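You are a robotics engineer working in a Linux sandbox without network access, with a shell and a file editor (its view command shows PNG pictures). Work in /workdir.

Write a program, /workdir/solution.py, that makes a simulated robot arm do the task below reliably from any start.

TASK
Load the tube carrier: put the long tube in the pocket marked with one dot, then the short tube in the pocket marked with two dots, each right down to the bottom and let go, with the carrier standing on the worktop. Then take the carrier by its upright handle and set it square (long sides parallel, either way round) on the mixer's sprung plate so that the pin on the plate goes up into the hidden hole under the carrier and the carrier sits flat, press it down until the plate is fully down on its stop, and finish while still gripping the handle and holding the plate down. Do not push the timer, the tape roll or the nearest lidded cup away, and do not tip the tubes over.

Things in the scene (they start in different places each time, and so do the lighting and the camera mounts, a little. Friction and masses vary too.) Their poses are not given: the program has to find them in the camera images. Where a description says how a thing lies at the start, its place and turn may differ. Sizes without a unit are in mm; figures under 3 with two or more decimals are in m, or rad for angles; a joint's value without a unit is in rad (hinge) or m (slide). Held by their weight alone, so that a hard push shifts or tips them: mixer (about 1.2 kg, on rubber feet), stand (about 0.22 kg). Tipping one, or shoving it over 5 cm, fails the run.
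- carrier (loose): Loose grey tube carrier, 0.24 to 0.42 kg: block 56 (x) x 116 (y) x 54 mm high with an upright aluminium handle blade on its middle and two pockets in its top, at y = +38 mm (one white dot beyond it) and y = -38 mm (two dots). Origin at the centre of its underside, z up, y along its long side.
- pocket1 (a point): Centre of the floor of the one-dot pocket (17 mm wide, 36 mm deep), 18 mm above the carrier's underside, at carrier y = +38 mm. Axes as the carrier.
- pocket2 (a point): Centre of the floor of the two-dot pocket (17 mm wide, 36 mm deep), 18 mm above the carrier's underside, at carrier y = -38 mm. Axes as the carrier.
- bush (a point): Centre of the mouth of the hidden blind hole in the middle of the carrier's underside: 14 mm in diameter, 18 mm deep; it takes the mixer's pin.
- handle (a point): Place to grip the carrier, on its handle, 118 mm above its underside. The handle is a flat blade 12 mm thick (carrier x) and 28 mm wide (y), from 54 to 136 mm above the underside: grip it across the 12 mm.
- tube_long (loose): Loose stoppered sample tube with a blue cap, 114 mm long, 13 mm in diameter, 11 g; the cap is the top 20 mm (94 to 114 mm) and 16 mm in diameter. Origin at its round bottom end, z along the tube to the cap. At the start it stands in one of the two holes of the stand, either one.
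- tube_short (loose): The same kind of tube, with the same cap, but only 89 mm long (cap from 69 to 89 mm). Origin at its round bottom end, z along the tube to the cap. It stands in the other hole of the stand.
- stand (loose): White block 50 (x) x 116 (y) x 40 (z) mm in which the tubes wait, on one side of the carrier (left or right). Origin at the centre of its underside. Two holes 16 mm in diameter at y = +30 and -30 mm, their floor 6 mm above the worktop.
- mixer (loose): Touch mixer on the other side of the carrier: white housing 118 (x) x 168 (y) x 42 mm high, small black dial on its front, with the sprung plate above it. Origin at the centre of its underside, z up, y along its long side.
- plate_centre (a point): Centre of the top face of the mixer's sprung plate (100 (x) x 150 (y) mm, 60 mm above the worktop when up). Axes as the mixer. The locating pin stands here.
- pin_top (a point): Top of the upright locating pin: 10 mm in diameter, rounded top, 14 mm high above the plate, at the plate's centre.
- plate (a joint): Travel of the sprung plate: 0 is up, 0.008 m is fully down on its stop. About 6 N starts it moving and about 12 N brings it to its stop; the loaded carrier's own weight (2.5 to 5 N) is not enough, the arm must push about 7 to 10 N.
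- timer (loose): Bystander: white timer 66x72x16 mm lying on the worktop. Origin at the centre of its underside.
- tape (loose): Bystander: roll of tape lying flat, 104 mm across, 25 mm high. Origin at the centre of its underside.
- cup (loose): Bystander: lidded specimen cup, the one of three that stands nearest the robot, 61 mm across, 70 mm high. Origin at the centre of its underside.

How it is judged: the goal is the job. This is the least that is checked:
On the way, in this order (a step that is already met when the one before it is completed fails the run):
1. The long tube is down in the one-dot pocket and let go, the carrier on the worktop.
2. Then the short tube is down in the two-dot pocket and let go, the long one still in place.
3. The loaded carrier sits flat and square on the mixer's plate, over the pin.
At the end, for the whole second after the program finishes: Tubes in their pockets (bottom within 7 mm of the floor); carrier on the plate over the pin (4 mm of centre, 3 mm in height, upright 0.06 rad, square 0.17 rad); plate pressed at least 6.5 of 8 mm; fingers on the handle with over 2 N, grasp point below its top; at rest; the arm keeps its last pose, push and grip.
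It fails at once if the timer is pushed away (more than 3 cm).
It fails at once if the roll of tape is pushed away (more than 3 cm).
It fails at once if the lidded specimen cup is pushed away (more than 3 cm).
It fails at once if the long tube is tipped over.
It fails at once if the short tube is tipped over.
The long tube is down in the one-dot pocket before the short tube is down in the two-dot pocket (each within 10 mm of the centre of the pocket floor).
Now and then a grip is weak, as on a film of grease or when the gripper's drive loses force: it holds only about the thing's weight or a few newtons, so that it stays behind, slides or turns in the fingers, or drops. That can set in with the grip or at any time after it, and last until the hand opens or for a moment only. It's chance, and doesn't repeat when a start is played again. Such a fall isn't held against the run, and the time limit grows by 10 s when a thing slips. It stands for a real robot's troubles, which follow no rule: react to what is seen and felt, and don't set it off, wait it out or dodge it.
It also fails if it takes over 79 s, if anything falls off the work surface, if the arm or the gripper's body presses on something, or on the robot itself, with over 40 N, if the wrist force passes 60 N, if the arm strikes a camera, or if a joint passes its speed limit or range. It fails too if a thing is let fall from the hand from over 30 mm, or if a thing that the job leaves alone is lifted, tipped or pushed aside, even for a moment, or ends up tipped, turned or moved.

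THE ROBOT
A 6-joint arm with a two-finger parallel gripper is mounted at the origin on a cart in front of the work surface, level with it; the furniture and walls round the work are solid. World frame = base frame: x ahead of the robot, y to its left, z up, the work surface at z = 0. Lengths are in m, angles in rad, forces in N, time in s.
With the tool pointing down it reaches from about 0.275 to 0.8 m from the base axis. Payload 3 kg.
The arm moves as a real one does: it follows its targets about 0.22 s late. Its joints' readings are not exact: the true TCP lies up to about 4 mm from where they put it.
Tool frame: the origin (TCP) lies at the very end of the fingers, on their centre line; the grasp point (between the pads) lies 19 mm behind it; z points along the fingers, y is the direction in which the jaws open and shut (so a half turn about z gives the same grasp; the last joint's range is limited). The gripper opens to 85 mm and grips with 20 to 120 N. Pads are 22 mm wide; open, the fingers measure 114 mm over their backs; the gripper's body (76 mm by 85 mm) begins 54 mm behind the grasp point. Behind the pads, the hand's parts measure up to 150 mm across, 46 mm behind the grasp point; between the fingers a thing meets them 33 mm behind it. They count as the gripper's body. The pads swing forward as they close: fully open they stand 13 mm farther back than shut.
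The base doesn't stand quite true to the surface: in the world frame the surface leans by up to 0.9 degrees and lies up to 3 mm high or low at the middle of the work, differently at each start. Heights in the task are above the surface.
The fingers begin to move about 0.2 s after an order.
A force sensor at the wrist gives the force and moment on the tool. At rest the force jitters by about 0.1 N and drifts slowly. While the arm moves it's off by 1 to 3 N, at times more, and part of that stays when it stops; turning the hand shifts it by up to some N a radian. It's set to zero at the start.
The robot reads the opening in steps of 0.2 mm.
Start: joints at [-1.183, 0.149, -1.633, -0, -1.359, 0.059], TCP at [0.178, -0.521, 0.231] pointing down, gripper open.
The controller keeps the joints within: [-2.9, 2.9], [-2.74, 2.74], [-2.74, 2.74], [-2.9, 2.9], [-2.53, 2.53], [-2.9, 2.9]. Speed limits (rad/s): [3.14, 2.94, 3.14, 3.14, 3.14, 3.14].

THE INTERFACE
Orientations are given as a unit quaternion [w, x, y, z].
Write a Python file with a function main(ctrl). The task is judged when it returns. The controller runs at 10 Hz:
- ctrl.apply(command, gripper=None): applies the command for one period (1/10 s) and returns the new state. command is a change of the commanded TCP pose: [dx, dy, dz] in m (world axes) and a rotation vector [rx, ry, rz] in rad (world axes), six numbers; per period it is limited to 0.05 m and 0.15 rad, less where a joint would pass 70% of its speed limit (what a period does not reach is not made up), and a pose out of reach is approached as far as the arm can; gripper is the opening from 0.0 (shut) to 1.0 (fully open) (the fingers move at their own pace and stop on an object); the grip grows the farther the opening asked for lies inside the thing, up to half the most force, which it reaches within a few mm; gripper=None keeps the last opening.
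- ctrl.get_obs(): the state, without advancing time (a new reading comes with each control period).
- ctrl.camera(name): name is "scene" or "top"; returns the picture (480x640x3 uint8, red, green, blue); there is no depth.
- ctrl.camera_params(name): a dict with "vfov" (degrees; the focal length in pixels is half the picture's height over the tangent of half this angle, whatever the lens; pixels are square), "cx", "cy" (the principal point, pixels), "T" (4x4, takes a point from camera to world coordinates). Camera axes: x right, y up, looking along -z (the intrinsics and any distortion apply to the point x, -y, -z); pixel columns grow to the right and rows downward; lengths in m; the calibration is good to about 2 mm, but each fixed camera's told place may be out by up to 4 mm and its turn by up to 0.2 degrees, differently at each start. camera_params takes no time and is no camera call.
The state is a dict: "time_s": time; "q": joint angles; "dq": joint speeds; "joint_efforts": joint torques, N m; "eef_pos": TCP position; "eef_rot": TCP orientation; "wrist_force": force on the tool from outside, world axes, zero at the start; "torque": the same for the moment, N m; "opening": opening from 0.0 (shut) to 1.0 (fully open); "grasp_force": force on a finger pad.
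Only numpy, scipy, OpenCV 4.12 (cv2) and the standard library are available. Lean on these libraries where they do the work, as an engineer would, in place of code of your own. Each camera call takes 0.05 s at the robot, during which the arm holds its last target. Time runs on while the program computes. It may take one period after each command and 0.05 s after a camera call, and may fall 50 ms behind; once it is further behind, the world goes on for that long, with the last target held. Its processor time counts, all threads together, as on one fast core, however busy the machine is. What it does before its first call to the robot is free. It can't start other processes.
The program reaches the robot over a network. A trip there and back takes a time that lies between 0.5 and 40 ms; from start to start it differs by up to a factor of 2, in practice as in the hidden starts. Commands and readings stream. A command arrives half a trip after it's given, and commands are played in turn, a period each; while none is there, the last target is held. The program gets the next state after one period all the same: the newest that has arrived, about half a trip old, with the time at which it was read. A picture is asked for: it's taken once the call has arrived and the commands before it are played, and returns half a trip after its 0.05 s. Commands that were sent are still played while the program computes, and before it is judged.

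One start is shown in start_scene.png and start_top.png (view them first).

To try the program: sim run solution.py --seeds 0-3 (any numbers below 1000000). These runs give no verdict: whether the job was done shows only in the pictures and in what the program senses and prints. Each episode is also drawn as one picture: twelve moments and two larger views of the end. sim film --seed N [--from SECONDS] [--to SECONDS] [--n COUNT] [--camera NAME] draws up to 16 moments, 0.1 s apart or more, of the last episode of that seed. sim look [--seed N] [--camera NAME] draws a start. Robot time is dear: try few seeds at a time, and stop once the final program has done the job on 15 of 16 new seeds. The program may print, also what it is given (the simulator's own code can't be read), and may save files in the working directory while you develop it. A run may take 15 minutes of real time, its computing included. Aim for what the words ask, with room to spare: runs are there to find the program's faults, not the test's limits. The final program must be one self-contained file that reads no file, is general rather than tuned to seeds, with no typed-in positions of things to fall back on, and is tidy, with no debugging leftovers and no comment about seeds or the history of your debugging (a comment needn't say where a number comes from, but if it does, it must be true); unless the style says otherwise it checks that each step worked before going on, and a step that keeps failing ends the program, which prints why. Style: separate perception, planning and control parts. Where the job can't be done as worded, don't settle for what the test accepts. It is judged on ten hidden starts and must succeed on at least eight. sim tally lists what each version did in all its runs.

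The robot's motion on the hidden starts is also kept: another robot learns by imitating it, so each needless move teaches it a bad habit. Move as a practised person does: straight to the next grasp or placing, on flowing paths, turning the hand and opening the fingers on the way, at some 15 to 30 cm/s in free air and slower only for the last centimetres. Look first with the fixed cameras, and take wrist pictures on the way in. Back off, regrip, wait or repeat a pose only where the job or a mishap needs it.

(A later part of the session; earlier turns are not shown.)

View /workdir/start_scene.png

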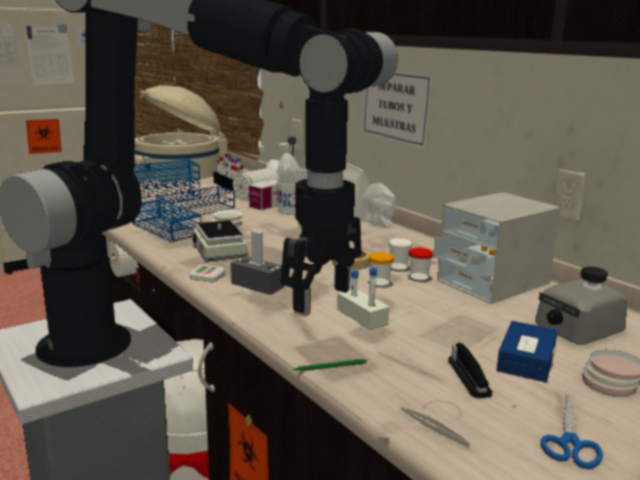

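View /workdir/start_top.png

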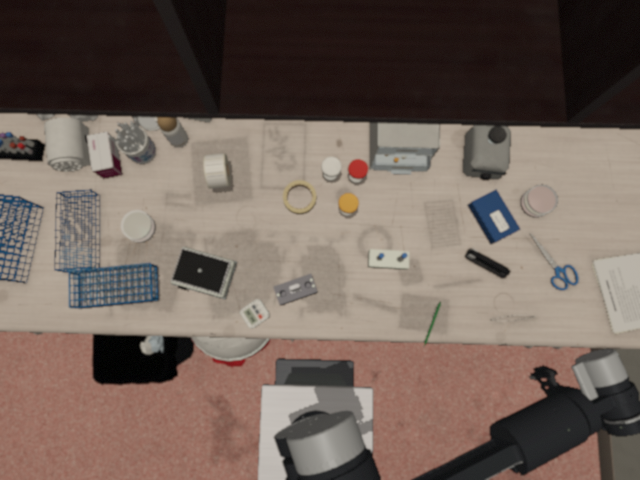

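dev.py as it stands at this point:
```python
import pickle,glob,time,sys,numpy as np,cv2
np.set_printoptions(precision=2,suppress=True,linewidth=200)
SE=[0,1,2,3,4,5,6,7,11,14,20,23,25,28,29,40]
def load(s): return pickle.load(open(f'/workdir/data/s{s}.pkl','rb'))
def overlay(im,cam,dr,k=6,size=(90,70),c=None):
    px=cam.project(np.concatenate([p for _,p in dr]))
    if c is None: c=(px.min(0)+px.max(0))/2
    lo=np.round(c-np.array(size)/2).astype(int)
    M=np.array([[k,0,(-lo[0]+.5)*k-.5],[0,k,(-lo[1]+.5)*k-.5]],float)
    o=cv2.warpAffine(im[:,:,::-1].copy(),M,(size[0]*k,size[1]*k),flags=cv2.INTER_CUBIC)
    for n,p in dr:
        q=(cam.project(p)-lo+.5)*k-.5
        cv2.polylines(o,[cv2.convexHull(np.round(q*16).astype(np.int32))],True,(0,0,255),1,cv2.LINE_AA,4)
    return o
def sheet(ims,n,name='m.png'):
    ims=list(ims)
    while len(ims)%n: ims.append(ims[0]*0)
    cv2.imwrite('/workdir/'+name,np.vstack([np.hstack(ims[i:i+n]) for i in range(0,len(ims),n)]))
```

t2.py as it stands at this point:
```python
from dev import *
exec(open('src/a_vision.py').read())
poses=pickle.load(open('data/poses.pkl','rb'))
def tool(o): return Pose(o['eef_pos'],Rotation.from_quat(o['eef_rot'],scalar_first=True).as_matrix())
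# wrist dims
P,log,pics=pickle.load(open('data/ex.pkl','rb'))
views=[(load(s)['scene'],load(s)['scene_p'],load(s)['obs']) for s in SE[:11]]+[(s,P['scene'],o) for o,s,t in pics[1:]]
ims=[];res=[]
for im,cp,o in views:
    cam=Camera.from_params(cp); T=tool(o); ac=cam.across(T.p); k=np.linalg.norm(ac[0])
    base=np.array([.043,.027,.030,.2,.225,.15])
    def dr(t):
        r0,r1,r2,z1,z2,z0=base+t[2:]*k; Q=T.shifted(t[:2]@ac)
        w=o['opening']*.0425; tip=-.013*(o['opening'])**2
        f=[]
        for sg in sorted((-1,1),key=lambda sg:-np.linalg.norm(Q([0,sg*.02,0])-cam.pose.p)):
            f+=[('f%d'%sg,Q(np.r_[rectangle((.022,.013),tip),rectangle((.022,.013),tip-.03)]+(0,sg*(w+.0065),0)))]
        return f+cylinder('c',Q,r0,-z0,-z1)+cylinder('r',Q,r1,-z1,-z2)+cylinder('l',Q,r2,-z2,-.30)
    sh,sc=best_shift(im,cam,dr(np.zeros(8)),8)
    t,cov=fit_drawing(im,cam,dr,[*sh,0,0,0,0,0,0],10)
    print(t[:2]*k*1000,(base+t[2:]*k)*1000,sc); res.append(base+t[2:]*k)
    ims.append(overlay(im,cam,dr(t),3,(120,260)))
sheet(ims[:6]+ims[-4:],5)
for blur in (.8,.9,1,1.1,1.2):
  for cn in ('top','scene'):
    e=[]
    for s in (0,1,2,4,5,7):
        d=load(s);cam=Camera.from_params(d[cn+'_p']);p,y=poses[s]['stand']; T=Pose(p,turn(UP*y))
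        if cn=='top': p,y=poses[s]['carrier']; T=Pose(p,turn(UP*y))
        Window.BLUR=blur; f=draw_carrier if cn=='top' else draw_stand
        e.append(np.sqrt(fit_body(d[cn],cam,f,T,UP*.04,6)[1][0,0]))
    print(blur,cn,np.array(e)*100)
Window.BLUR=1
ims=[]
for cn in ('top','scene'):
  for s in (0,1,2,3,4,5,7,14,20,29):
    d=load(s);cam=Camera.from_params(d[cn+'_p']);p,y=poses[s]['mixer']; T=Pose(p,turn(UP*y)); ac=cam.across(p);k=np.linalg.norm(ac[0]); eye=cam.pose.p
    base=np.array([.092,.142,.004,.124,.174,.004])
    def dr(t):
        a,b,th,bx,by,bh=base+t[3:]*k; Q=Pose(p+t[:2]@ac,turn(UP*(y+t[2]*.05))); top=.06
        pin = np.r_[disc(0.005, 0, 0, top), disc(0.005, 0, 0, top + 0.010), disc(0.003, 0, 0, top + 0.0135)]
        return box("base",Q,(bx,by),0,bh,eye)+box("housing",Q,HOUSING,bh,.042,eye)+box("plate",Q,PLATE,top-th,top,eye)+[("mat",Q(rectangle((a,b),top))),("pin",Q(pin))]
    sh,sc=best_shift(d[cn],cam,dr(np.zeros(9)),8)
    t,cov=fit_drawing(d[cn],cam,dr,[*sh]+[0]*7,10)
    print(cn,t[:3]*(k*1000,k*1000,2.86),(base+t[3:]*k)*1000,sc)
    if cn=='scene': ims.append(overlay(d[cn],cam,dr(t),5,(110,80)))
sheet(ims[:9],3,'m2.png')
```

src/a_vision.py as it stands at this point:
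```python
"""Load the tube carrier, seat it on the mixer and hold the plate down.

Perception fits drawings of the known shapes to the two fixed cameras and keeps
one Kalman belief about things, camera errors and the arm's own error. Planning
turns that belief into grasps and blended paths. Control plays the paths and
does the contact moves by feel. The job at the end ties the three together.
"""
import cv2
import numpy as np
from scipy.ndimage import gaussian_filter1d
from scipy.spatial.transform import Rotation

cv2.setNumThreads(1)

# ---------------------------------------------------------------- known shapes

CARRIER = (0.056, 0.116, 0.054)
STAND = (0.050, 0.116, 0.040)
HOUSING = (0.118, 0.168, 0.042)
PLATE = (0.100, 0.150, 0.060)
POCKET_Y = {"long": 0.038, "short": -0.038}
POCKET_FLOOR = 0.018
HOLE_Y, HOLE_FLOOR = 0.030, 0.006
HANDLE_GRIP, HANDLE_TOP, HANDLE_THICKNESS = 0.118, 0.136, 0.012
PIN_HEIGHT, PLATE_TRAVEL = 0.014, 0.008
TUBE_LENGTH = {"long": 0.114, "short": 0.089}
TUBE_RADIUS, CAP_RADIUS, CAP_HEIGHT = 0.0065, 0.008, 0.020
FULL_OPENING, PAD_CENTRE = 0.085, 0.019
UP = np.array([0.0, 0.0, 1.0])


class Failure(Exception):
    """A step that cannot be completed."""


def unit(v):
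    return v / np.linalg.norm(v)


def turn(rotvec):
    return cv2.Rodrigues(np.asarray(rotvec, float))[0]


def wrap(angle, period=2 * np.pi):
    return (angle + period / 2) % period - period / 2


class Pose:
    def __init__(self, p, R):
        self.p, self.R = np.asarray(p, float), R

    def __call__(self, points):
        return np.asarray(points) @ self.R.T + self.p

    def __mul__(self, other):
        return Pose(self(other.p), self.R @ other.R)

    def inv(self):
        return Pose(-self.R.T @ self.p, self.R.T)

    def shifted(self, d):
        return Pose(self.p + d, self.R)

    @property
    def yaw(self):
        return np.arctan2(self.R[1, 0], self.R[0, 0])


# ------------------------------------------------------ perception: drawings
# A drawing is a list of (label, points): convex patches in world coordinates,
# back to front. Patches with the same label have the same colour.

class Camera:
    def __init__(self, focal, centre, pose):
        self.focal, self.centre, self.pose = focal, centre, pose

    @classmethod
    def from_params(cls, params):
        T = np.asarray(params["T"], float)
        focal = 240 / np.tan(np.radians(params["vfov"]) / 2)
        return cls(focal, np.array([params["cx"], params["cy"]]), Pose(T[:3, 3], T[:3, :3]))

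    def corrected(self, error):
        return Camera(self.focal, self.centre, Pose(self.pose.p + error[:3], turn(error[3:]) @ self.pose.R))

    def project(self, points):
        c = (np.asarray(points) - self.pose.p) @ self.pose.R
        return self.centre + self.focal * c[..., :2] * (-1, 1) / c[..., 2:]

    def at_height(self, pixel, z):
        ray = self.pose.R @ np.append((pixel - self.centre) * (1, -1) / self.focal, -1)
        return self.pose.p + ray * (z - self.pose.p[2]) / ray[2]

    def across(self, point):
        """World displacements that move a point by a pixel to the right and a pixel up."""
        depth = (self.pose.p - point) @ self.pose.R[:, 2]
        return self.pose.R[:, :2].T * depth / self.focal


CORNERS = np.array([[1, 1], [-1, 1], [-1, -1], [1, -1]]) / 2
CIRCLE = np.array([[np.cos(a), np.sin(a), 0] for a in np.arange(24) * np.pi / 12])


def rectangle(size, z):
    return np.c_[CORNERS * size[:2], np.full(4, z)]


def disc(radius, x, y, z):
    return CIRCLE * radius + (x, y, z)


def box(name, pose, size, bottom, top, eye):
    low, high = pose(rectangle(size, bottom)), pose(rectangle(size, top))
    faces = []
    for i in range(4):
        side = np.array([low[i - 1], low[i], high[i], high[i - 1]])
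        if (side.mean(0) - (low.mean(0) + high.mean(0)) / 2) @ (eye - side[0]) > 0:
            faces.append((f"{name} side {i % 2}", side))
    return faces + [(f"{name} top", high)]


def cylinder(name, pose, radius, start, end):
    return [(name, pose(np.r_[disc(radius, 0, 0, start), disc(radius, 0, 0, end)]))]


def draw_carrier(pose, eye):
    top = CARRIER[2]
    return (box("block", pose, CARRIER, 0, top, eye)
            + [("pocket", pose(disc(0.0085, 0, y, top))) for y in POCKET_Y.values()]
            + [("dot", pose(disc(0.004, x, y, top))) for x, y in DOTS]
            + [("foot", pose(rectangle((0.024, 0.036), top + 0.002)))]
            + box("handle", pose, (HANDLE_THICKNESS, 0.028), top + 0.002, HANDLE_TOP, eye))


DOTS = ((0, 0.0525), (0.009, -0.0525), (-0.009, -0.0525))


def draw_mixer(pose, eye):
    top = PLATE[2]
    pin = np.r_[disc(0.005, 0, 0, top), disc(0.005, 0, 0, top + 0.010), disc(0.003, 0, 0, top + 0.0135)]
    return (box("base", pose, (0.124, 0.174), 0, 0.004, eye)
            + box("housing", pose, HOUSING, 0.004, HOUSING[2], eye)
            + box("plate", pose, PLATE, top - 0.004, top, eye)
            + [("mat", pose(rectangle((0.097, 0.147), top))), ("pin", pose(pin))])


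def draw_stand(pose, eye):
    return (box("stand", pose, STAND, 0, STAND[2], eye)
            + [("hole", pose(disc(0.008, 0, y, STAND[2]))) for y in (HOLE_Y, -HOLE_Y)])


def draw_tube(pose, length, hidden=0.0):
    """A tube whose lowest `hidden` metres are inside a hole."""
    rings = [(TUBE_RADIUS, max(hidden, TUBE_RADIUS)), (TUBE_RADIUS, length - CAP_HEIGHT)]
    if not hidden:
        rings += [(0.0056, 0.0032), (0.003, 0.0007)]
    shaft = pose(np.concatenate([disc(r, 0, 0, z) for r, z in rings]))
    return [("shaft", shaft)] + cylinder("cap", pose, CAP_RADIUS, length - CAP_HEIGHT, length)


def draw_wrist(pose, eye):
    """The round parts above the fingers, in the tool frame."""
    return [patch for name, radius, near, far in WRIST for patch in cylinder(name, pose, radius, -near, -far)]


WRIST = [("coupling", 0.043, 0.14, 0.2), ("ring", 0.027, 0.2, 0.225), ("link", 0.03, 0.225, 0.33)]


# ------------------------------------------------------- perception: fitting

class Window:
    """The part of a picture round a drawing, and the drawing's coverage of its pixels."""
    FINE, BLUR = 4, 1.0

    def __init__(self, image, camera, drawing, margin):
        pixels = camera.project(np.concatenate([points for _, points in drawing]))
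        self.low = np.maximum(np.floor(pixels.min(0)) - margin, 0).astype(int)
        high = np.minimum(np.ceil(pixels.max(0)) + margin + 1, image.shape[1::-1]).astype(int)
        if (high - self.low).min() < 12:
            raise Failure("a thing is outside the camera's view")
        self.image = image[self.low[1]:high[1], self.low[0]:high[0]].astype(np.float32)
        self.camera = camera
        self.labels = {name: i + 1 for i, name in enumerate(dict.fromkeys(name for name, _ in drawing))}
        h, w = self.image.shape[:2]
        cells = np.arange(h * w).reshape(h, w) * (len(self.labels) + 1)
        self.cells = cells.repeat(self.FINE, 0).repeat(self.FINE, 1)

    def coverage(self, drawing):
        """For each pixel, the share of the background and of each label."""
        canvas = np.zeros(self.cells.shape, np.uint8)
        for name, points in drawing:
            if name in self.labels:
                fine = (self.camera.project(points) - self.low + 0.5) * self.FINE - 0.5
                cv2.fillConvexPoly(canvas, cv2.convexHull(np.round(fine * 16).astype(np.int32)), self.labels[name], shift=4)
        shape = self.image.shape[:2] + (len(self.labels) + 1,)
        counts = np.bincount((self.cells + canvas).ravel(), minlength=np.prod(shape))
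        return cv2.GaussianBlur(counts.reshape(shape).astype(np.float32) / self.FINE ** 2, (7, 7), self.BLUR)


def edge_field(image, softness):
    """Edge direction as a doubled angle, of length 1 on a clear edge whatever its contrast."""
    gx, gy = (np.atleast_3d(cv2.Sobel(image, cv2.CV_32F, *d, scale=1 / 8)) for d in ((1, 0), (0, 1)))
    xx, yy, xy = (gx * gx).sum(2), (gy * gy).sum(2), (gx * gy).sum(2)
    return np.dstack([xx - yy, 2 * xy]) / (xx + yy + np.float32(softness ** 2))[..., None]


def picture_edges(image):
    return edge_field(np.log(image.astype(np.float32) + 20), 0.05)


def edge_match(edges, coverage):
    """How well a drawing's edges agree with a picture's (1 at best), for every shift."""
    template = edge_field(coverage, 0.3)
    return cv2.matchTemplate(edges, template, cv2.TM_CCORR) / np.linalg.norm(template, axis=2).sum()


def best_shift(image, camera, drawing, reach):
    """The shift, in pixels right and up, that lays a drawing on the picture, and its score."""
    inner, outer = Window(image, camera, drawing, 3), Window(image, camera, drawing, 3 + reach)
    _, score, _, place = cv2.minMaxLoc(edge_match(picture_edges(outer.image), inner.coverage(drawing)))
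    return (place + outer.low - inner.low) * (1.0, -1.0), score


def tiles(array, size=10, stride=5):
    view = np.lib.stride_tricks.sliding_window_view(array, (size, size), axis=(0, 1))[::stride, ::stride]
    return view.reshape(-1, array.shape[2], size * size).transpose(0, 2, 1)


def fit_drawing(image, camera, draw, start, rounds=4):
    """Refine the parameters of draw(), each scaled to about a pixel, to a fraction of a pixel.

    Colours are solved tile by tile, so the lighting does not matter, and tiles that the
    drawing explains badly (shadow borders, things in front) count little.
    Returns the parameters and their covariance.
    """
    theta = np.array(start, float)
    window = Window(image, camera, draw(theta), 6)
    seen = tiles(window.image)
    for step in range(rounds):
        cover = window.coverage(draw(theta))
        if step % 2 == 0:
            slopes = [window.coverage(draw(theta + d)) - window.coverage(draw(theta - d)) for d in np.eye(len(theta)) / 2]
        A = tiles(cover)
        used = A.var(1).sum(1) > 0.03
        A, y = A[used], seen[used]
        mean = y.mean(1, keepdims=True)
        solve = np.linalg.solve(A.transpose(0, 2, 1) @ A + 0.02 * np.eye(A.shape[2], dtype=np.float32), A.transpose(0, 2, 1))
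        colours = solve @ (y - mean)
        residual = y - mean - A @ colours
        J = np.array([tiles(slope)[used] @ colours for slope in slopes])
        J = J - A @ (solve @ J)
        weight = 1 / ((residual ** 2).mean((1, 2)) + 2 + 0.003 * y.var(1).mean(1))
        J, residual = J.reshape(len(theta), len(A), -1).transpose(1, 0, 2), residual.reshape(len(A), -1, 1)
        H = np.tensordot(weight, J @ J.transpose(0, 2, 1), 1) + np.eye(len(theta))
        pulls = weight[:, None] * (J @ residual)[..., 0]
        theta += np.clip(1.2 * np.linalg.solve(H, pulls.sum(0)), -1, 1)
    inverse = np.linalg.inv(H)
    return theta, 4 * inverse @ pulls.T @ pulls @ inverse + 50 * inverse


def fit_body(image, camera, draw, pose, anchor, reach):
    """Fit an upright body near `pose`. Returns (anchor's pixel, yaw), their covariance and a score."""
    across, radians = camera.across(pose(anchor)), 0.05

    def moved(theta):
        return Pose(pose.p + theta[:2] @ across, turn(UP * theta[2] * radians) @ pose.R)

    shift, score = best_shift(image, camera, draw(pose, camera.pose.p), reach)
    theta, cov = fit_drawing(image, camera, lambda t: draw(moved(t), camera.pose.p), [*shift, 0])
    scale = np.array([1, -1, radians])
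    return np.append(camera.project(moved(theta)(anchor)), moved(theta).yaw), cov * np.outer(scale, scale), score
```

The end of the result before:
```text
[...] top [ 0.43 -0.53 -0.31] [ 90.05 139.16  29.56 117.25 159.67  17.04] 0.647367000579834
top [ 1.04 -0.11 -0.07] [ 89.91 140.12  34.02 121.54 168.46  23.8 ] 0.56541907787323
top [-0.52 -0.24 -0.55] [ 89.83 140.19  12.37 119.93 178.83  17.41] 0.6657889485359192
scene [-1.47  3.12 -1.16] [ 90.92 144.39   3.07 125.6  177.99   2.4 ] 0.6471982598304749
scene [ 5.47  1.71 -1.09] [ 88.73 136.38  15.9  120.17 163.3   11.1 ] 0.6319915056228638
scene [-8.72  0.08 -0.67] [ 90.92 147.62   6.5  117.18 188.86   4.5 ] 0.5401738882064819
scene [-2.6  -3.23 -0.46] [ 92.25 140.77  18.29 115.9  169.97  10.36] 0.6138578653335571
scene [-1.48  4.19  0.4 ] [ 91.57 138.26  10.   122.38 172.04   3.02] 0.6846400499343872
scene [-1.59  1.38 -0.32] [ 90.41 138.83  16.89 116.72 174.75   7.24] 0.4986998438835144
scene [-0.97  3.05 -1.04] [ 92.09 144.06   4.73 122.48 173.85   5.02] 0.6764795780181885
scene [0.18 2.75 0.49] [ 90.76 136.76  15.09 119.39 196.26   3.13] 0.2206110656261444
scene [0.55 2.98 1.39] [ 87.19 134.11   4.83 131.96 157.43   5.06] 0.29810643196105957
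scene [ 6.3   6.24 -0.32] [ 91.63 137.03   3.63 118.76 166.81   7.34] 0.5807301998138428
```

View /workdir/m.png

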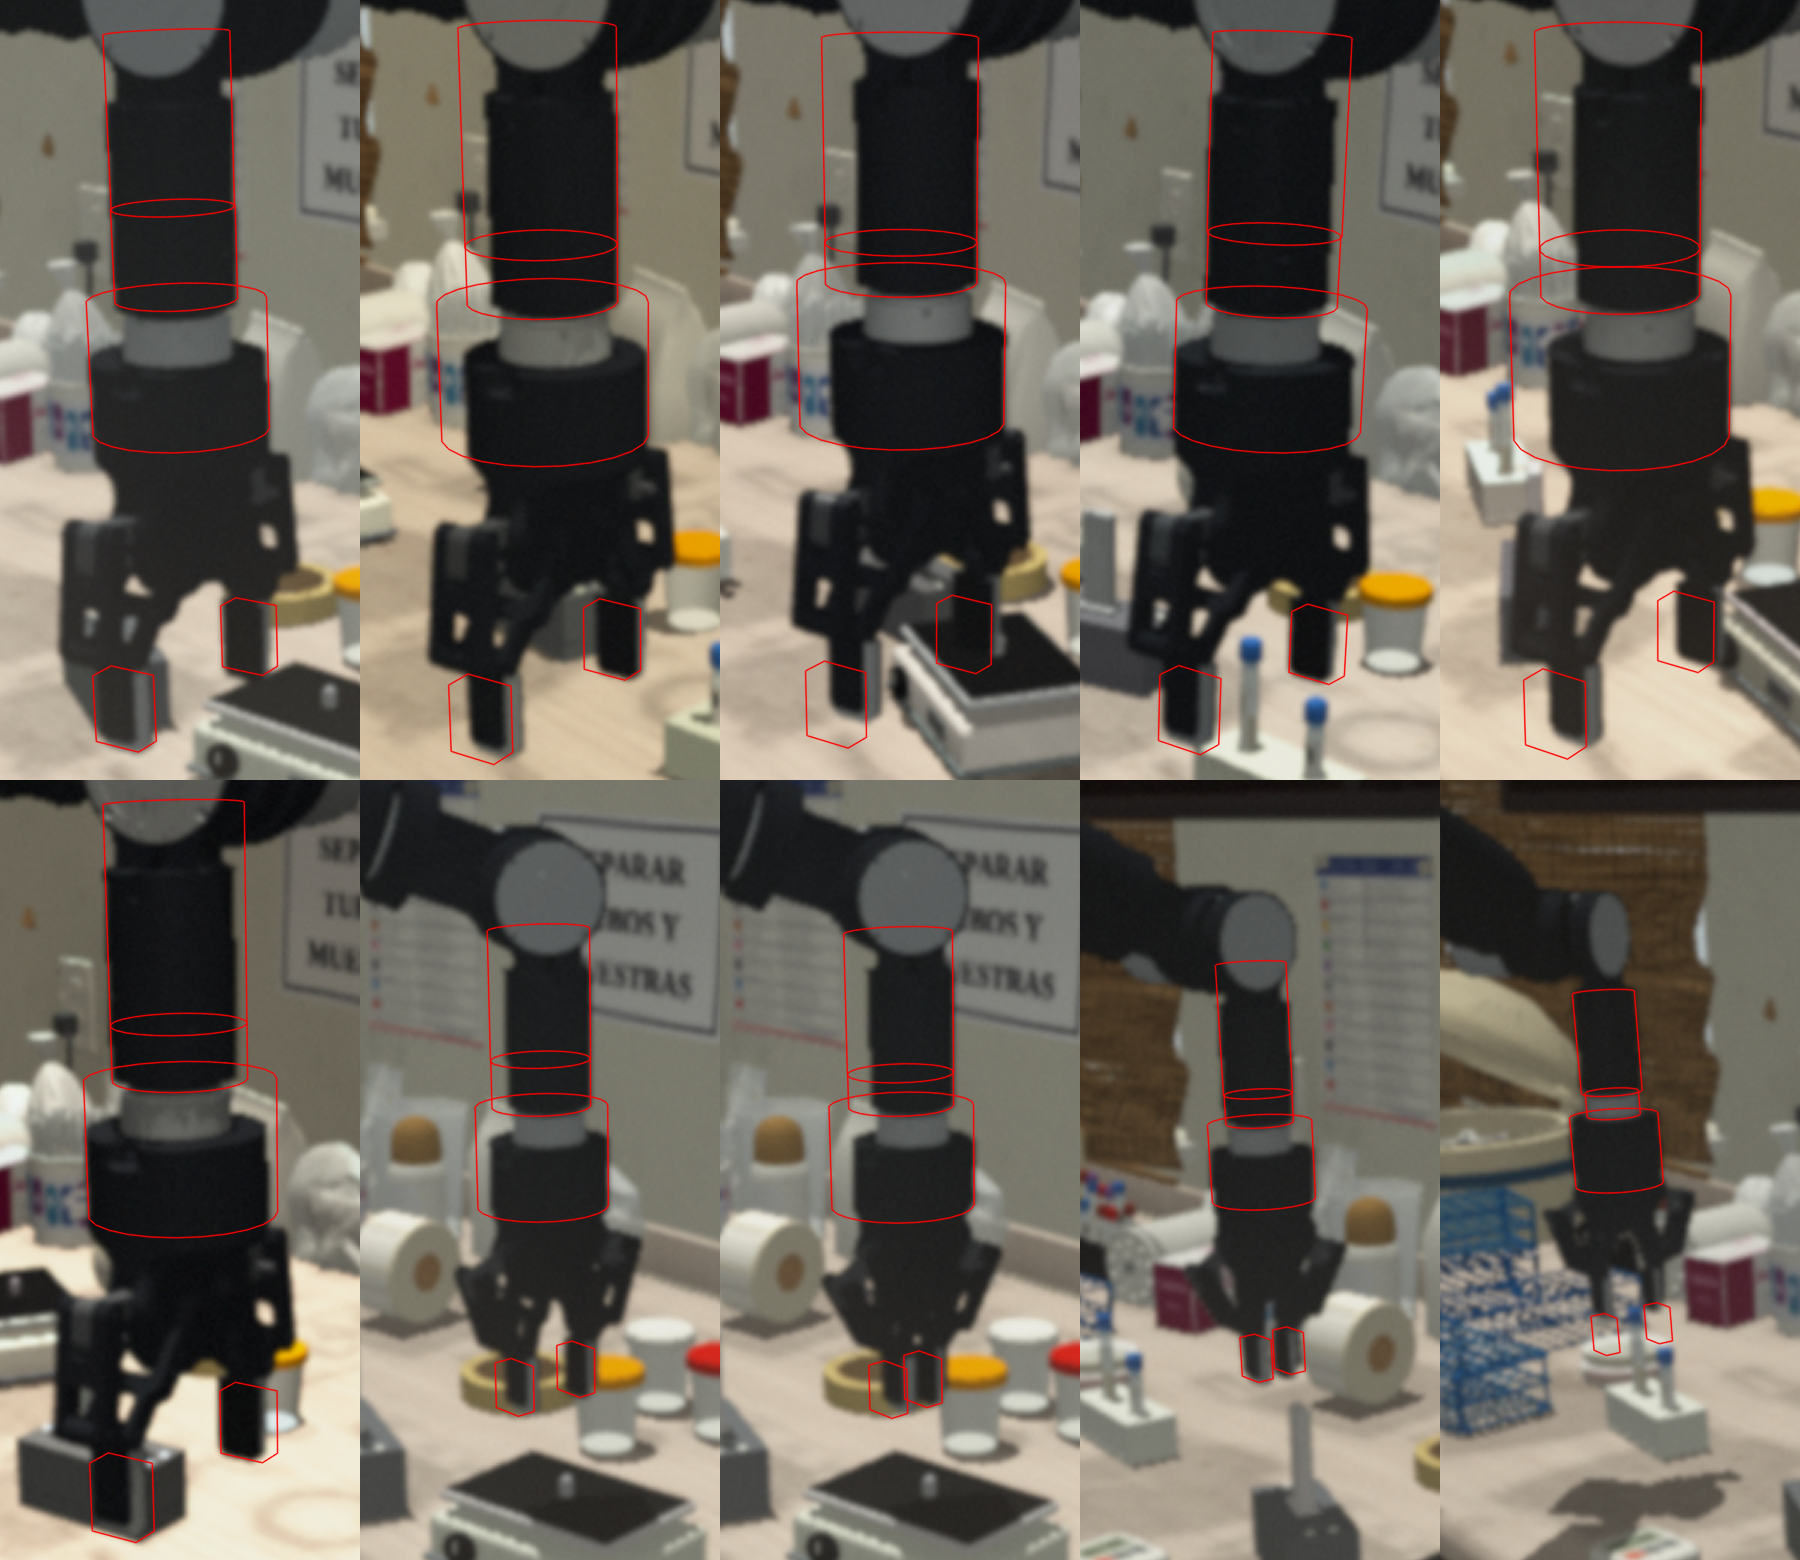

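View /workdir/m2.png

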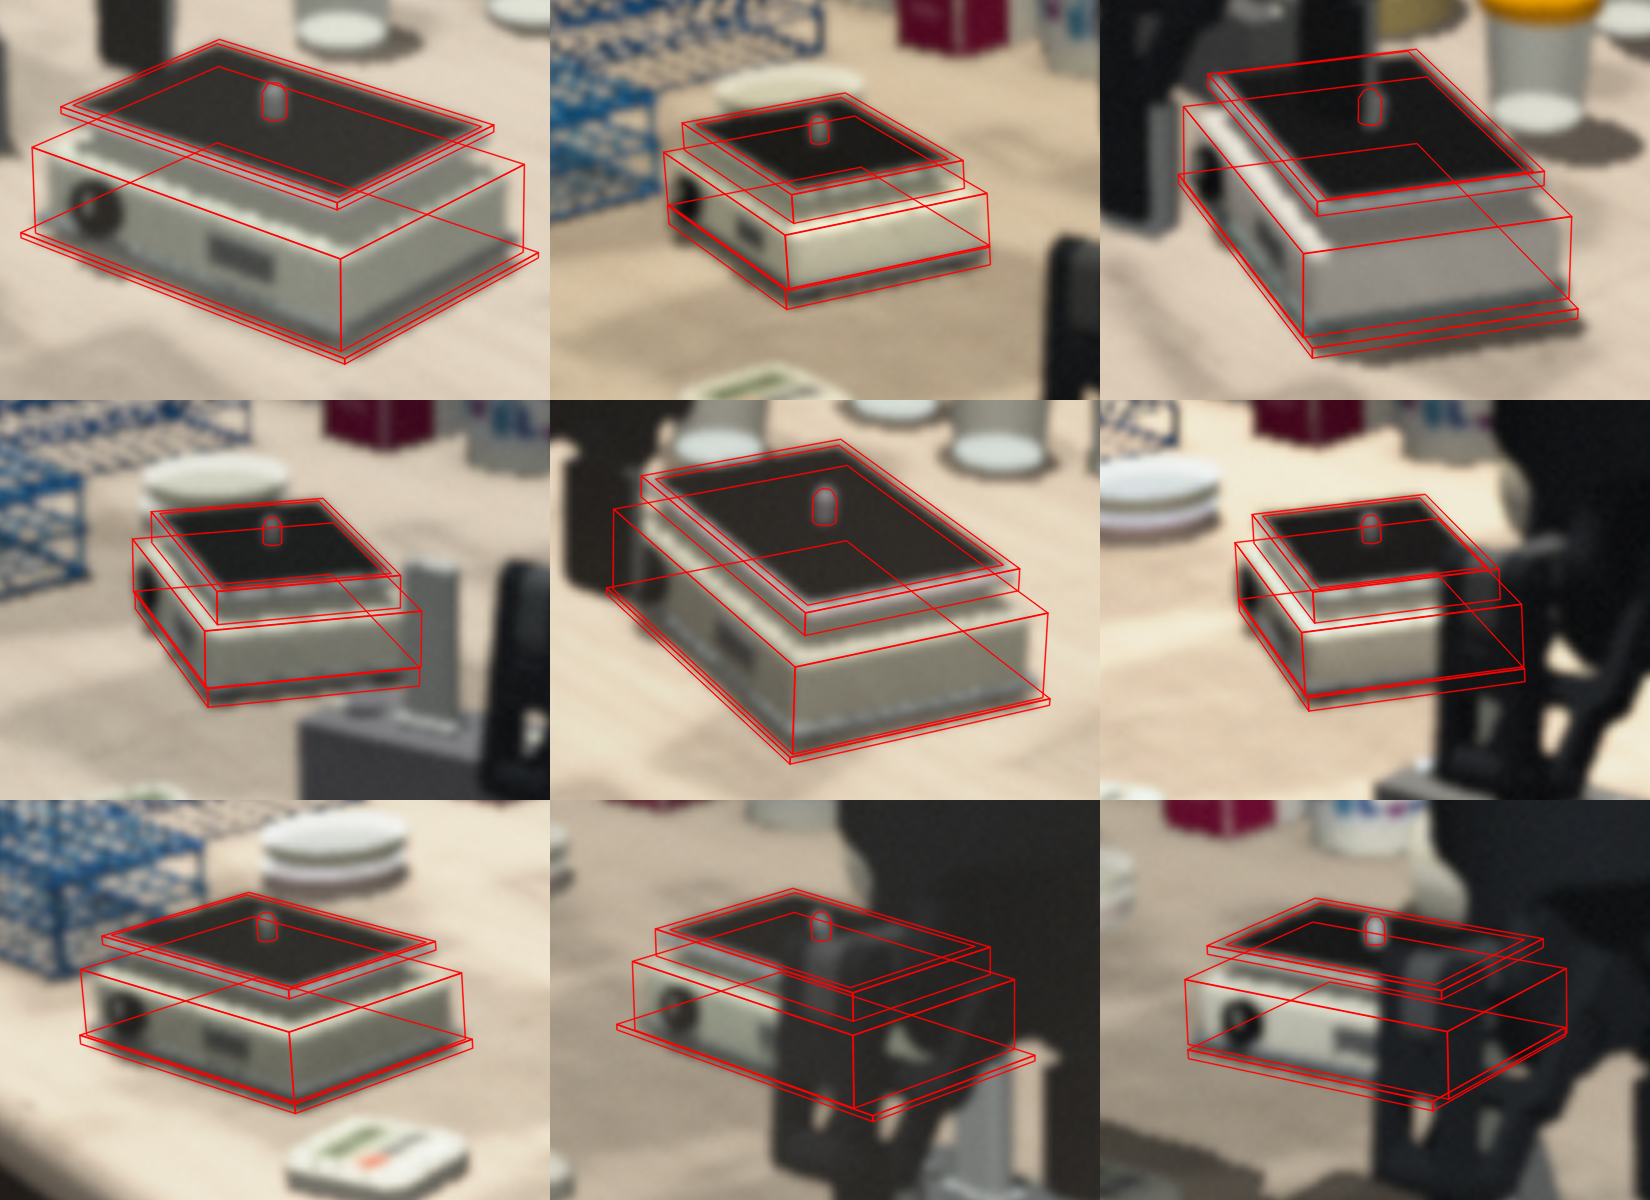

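```bash
cd /workdir; cat > t2.py <<'E'
from dev import *
exec(open('src/a_vision.py').read().replace("    inverse = np.linalg.inv(H)","    global RES; RES=np.mean(-np.log(weight))\n    inverse = np.linalg.inv(H)"))
def tool(o): return Pose(o['eef_pos'],Rotation.from_quat(o['eef_rot'],scalar_first=True).as_matrix())
P,log,pics=pickle.load(open('data/ex.pkl','rb'))
views=[(load(s)['scene'],load(s)['scene_p'],load(s)['obs']) for s in SE]+[(s,P['scene'],o) for o,s,t in pics[1:]]
for blur in (.6,.7,.8,1,.9):
  ims=[];res=[];rr=[];Window.BLUR=blur
  for im,cp,o in views:
    cam=Camera.from_params(cp); T=tool(o); ac=cam.across(T.p); k=np.linalg.norm(ac[0])
    base=np.array([.0385,.023,.027,.197,.14,.28])
    def dr(t):
        r0,r1,r2,z2,z0,z3=base+t[2:]*k; Q=T.shifted(t[:2]@ac); z1=.177
        return cylinder('c',Q,r0,-z0,-z1)+cylinder('ct',Q,r0,-z1,-z1)+cylinder('r',Q,r1,-z1,-z2)+cylinder('l',Q,r2,-z2,-z3)
    sh,sc=best_shift(im,cam,dr(np.zeros(8)),8)
    t,cov=fit_drawing(im,cam,dr,[*sh,0,0,0,0,0,0],10); rr.append(RES)
    if blur==.9:print(t[:2]*k*1000,(base+t[2:]*k)*1000,sc)
    res.append(np.r_[t[:2]*k,base+t[2:]*k])
    ims.append(overlay(im,cam,dr(t),4,(90,170)))
  print(blur,np.mean(rr),np.mean(res[:16],0)*1000,np.std(res[:16],0)*1000)
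sheet(ims[:6]+ims[-4:],5)
E
OMP_NUM_THREADS=1 python3 t2.py
```

View /workdir/m.png

```text
0.6 3.815171 [ -1.52  -3.47  37.    22.09  25.11 197.23 133.79 280.46] [2.03 1.91 0.22 0.24 0.16 0.47 0.45 0.31]
0.7 3.67574 [ -1.52  -3.46  37.    22.08  25.12 197.16 133.6  280.44] [2.03 1.9  0.21 0.23 0.17 0.53 0.44 0.38]
0.8 3.5808003 [ -1.51  -3.46  37.02  22.05  25.15 197.14 133.47 280.42] [2.04 1.9  0.2  0.23 0.18 0.52 0.57 0.41]
1 3.5148652 [ -1.53  -3.47  37.06  22.05  25.17 197.08 133.31 280.46] [2.04 1.9  0.18 0.23 0.18 0.49 0.76 0.57]
[ 0.75 -1.01] [ 37.41  22.51  25.3  196.95 131.82 280.24] 0.5228067636489868
[ 0.92 -4.47] [ 37.02  21.99  25.27 197.57 133.91 280.61] 0.5535218715667725
[-4.23 -4.35] [ 36.93  22.05  24.88 197.02 133.78 280.27] 0.5020617842674255
[-2.94 -4.9 ] [ 37.06  22.08  24.98 196.96 133.69 280.04] 0.5331262350082397
[-3.81 -3.27] [ 37.2   22.03  24.89 197.3  132.9  281.38] 0.48123791813850403
[-0.67 -4.  ] [ 36.91  21.66  25.09 196.94 133.83 280.56] 0.5518221855163574
[-1.03 -1.49] [ 37.22  22.04  25.07 197.4  133.77 279.88] 0.5035822987556458
[-1.73 -5.14] [ 36.76  21.87  25.08 196.6  133.63 280.37] 0.5138721466064453
[-3.66 -5.46] [ 37.07  22.14  25.02 197.5  133.3  280.67] 0.5088515281677246
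[-4.26 -1.77] [ 37.1   21.82  25.21 196.85 133.32 280.  ] 0.5042509436607361
[-0.83 -2.56] [ 36.96  21.84  25.51 195.77 133.86 280.94] 0.4885435998439789
[-2.37 -3.  ] [ 36.95  22.18  25.2  197.1  133.78 280.97] 0.5178046226501465
[-0.65 -7.03] [ 37.18  22.51  25.48 196.91 133.77 280.38] 0.5540005564689636
[-1.61 -4.95] [ 36.82  22.11  25.11 197.19 131.78 279.62] 0.48557406663894653
[ 3.48 -2.68] [ 37.22  21.84  25.35 198.15 133.35 280.38] 0.5634624361991882
[-1.83  0.72] [ 36.67  22.22  25.12 197.41 133.34 280.32] 0.4761899709701538
[ 4.04 -0.96] [ 36.3   21.98  25.37 197.51 131.33 284.59] 0.5479123592376709
[ 4.13 -1.16] [ 37.1   21.61  25.21 197.65 134.87 284.84] 0.5677525997161865
[5.   0.37] [ 37.13  21.81  24.53 197.17 137.45 288.04] 0.544566810131073
[6.23 1.67] [ 36.5   21.47  24.96 196.85 129.18 280.45] 0.5111199617385864
0.9 3.5268188 [ -1.53  -3.46  37.03  22.06  25.16 197.1  133.36 280.41] [2.03 1.9  0.19 0.23 0.18 0.49 0.65 0.43]
```

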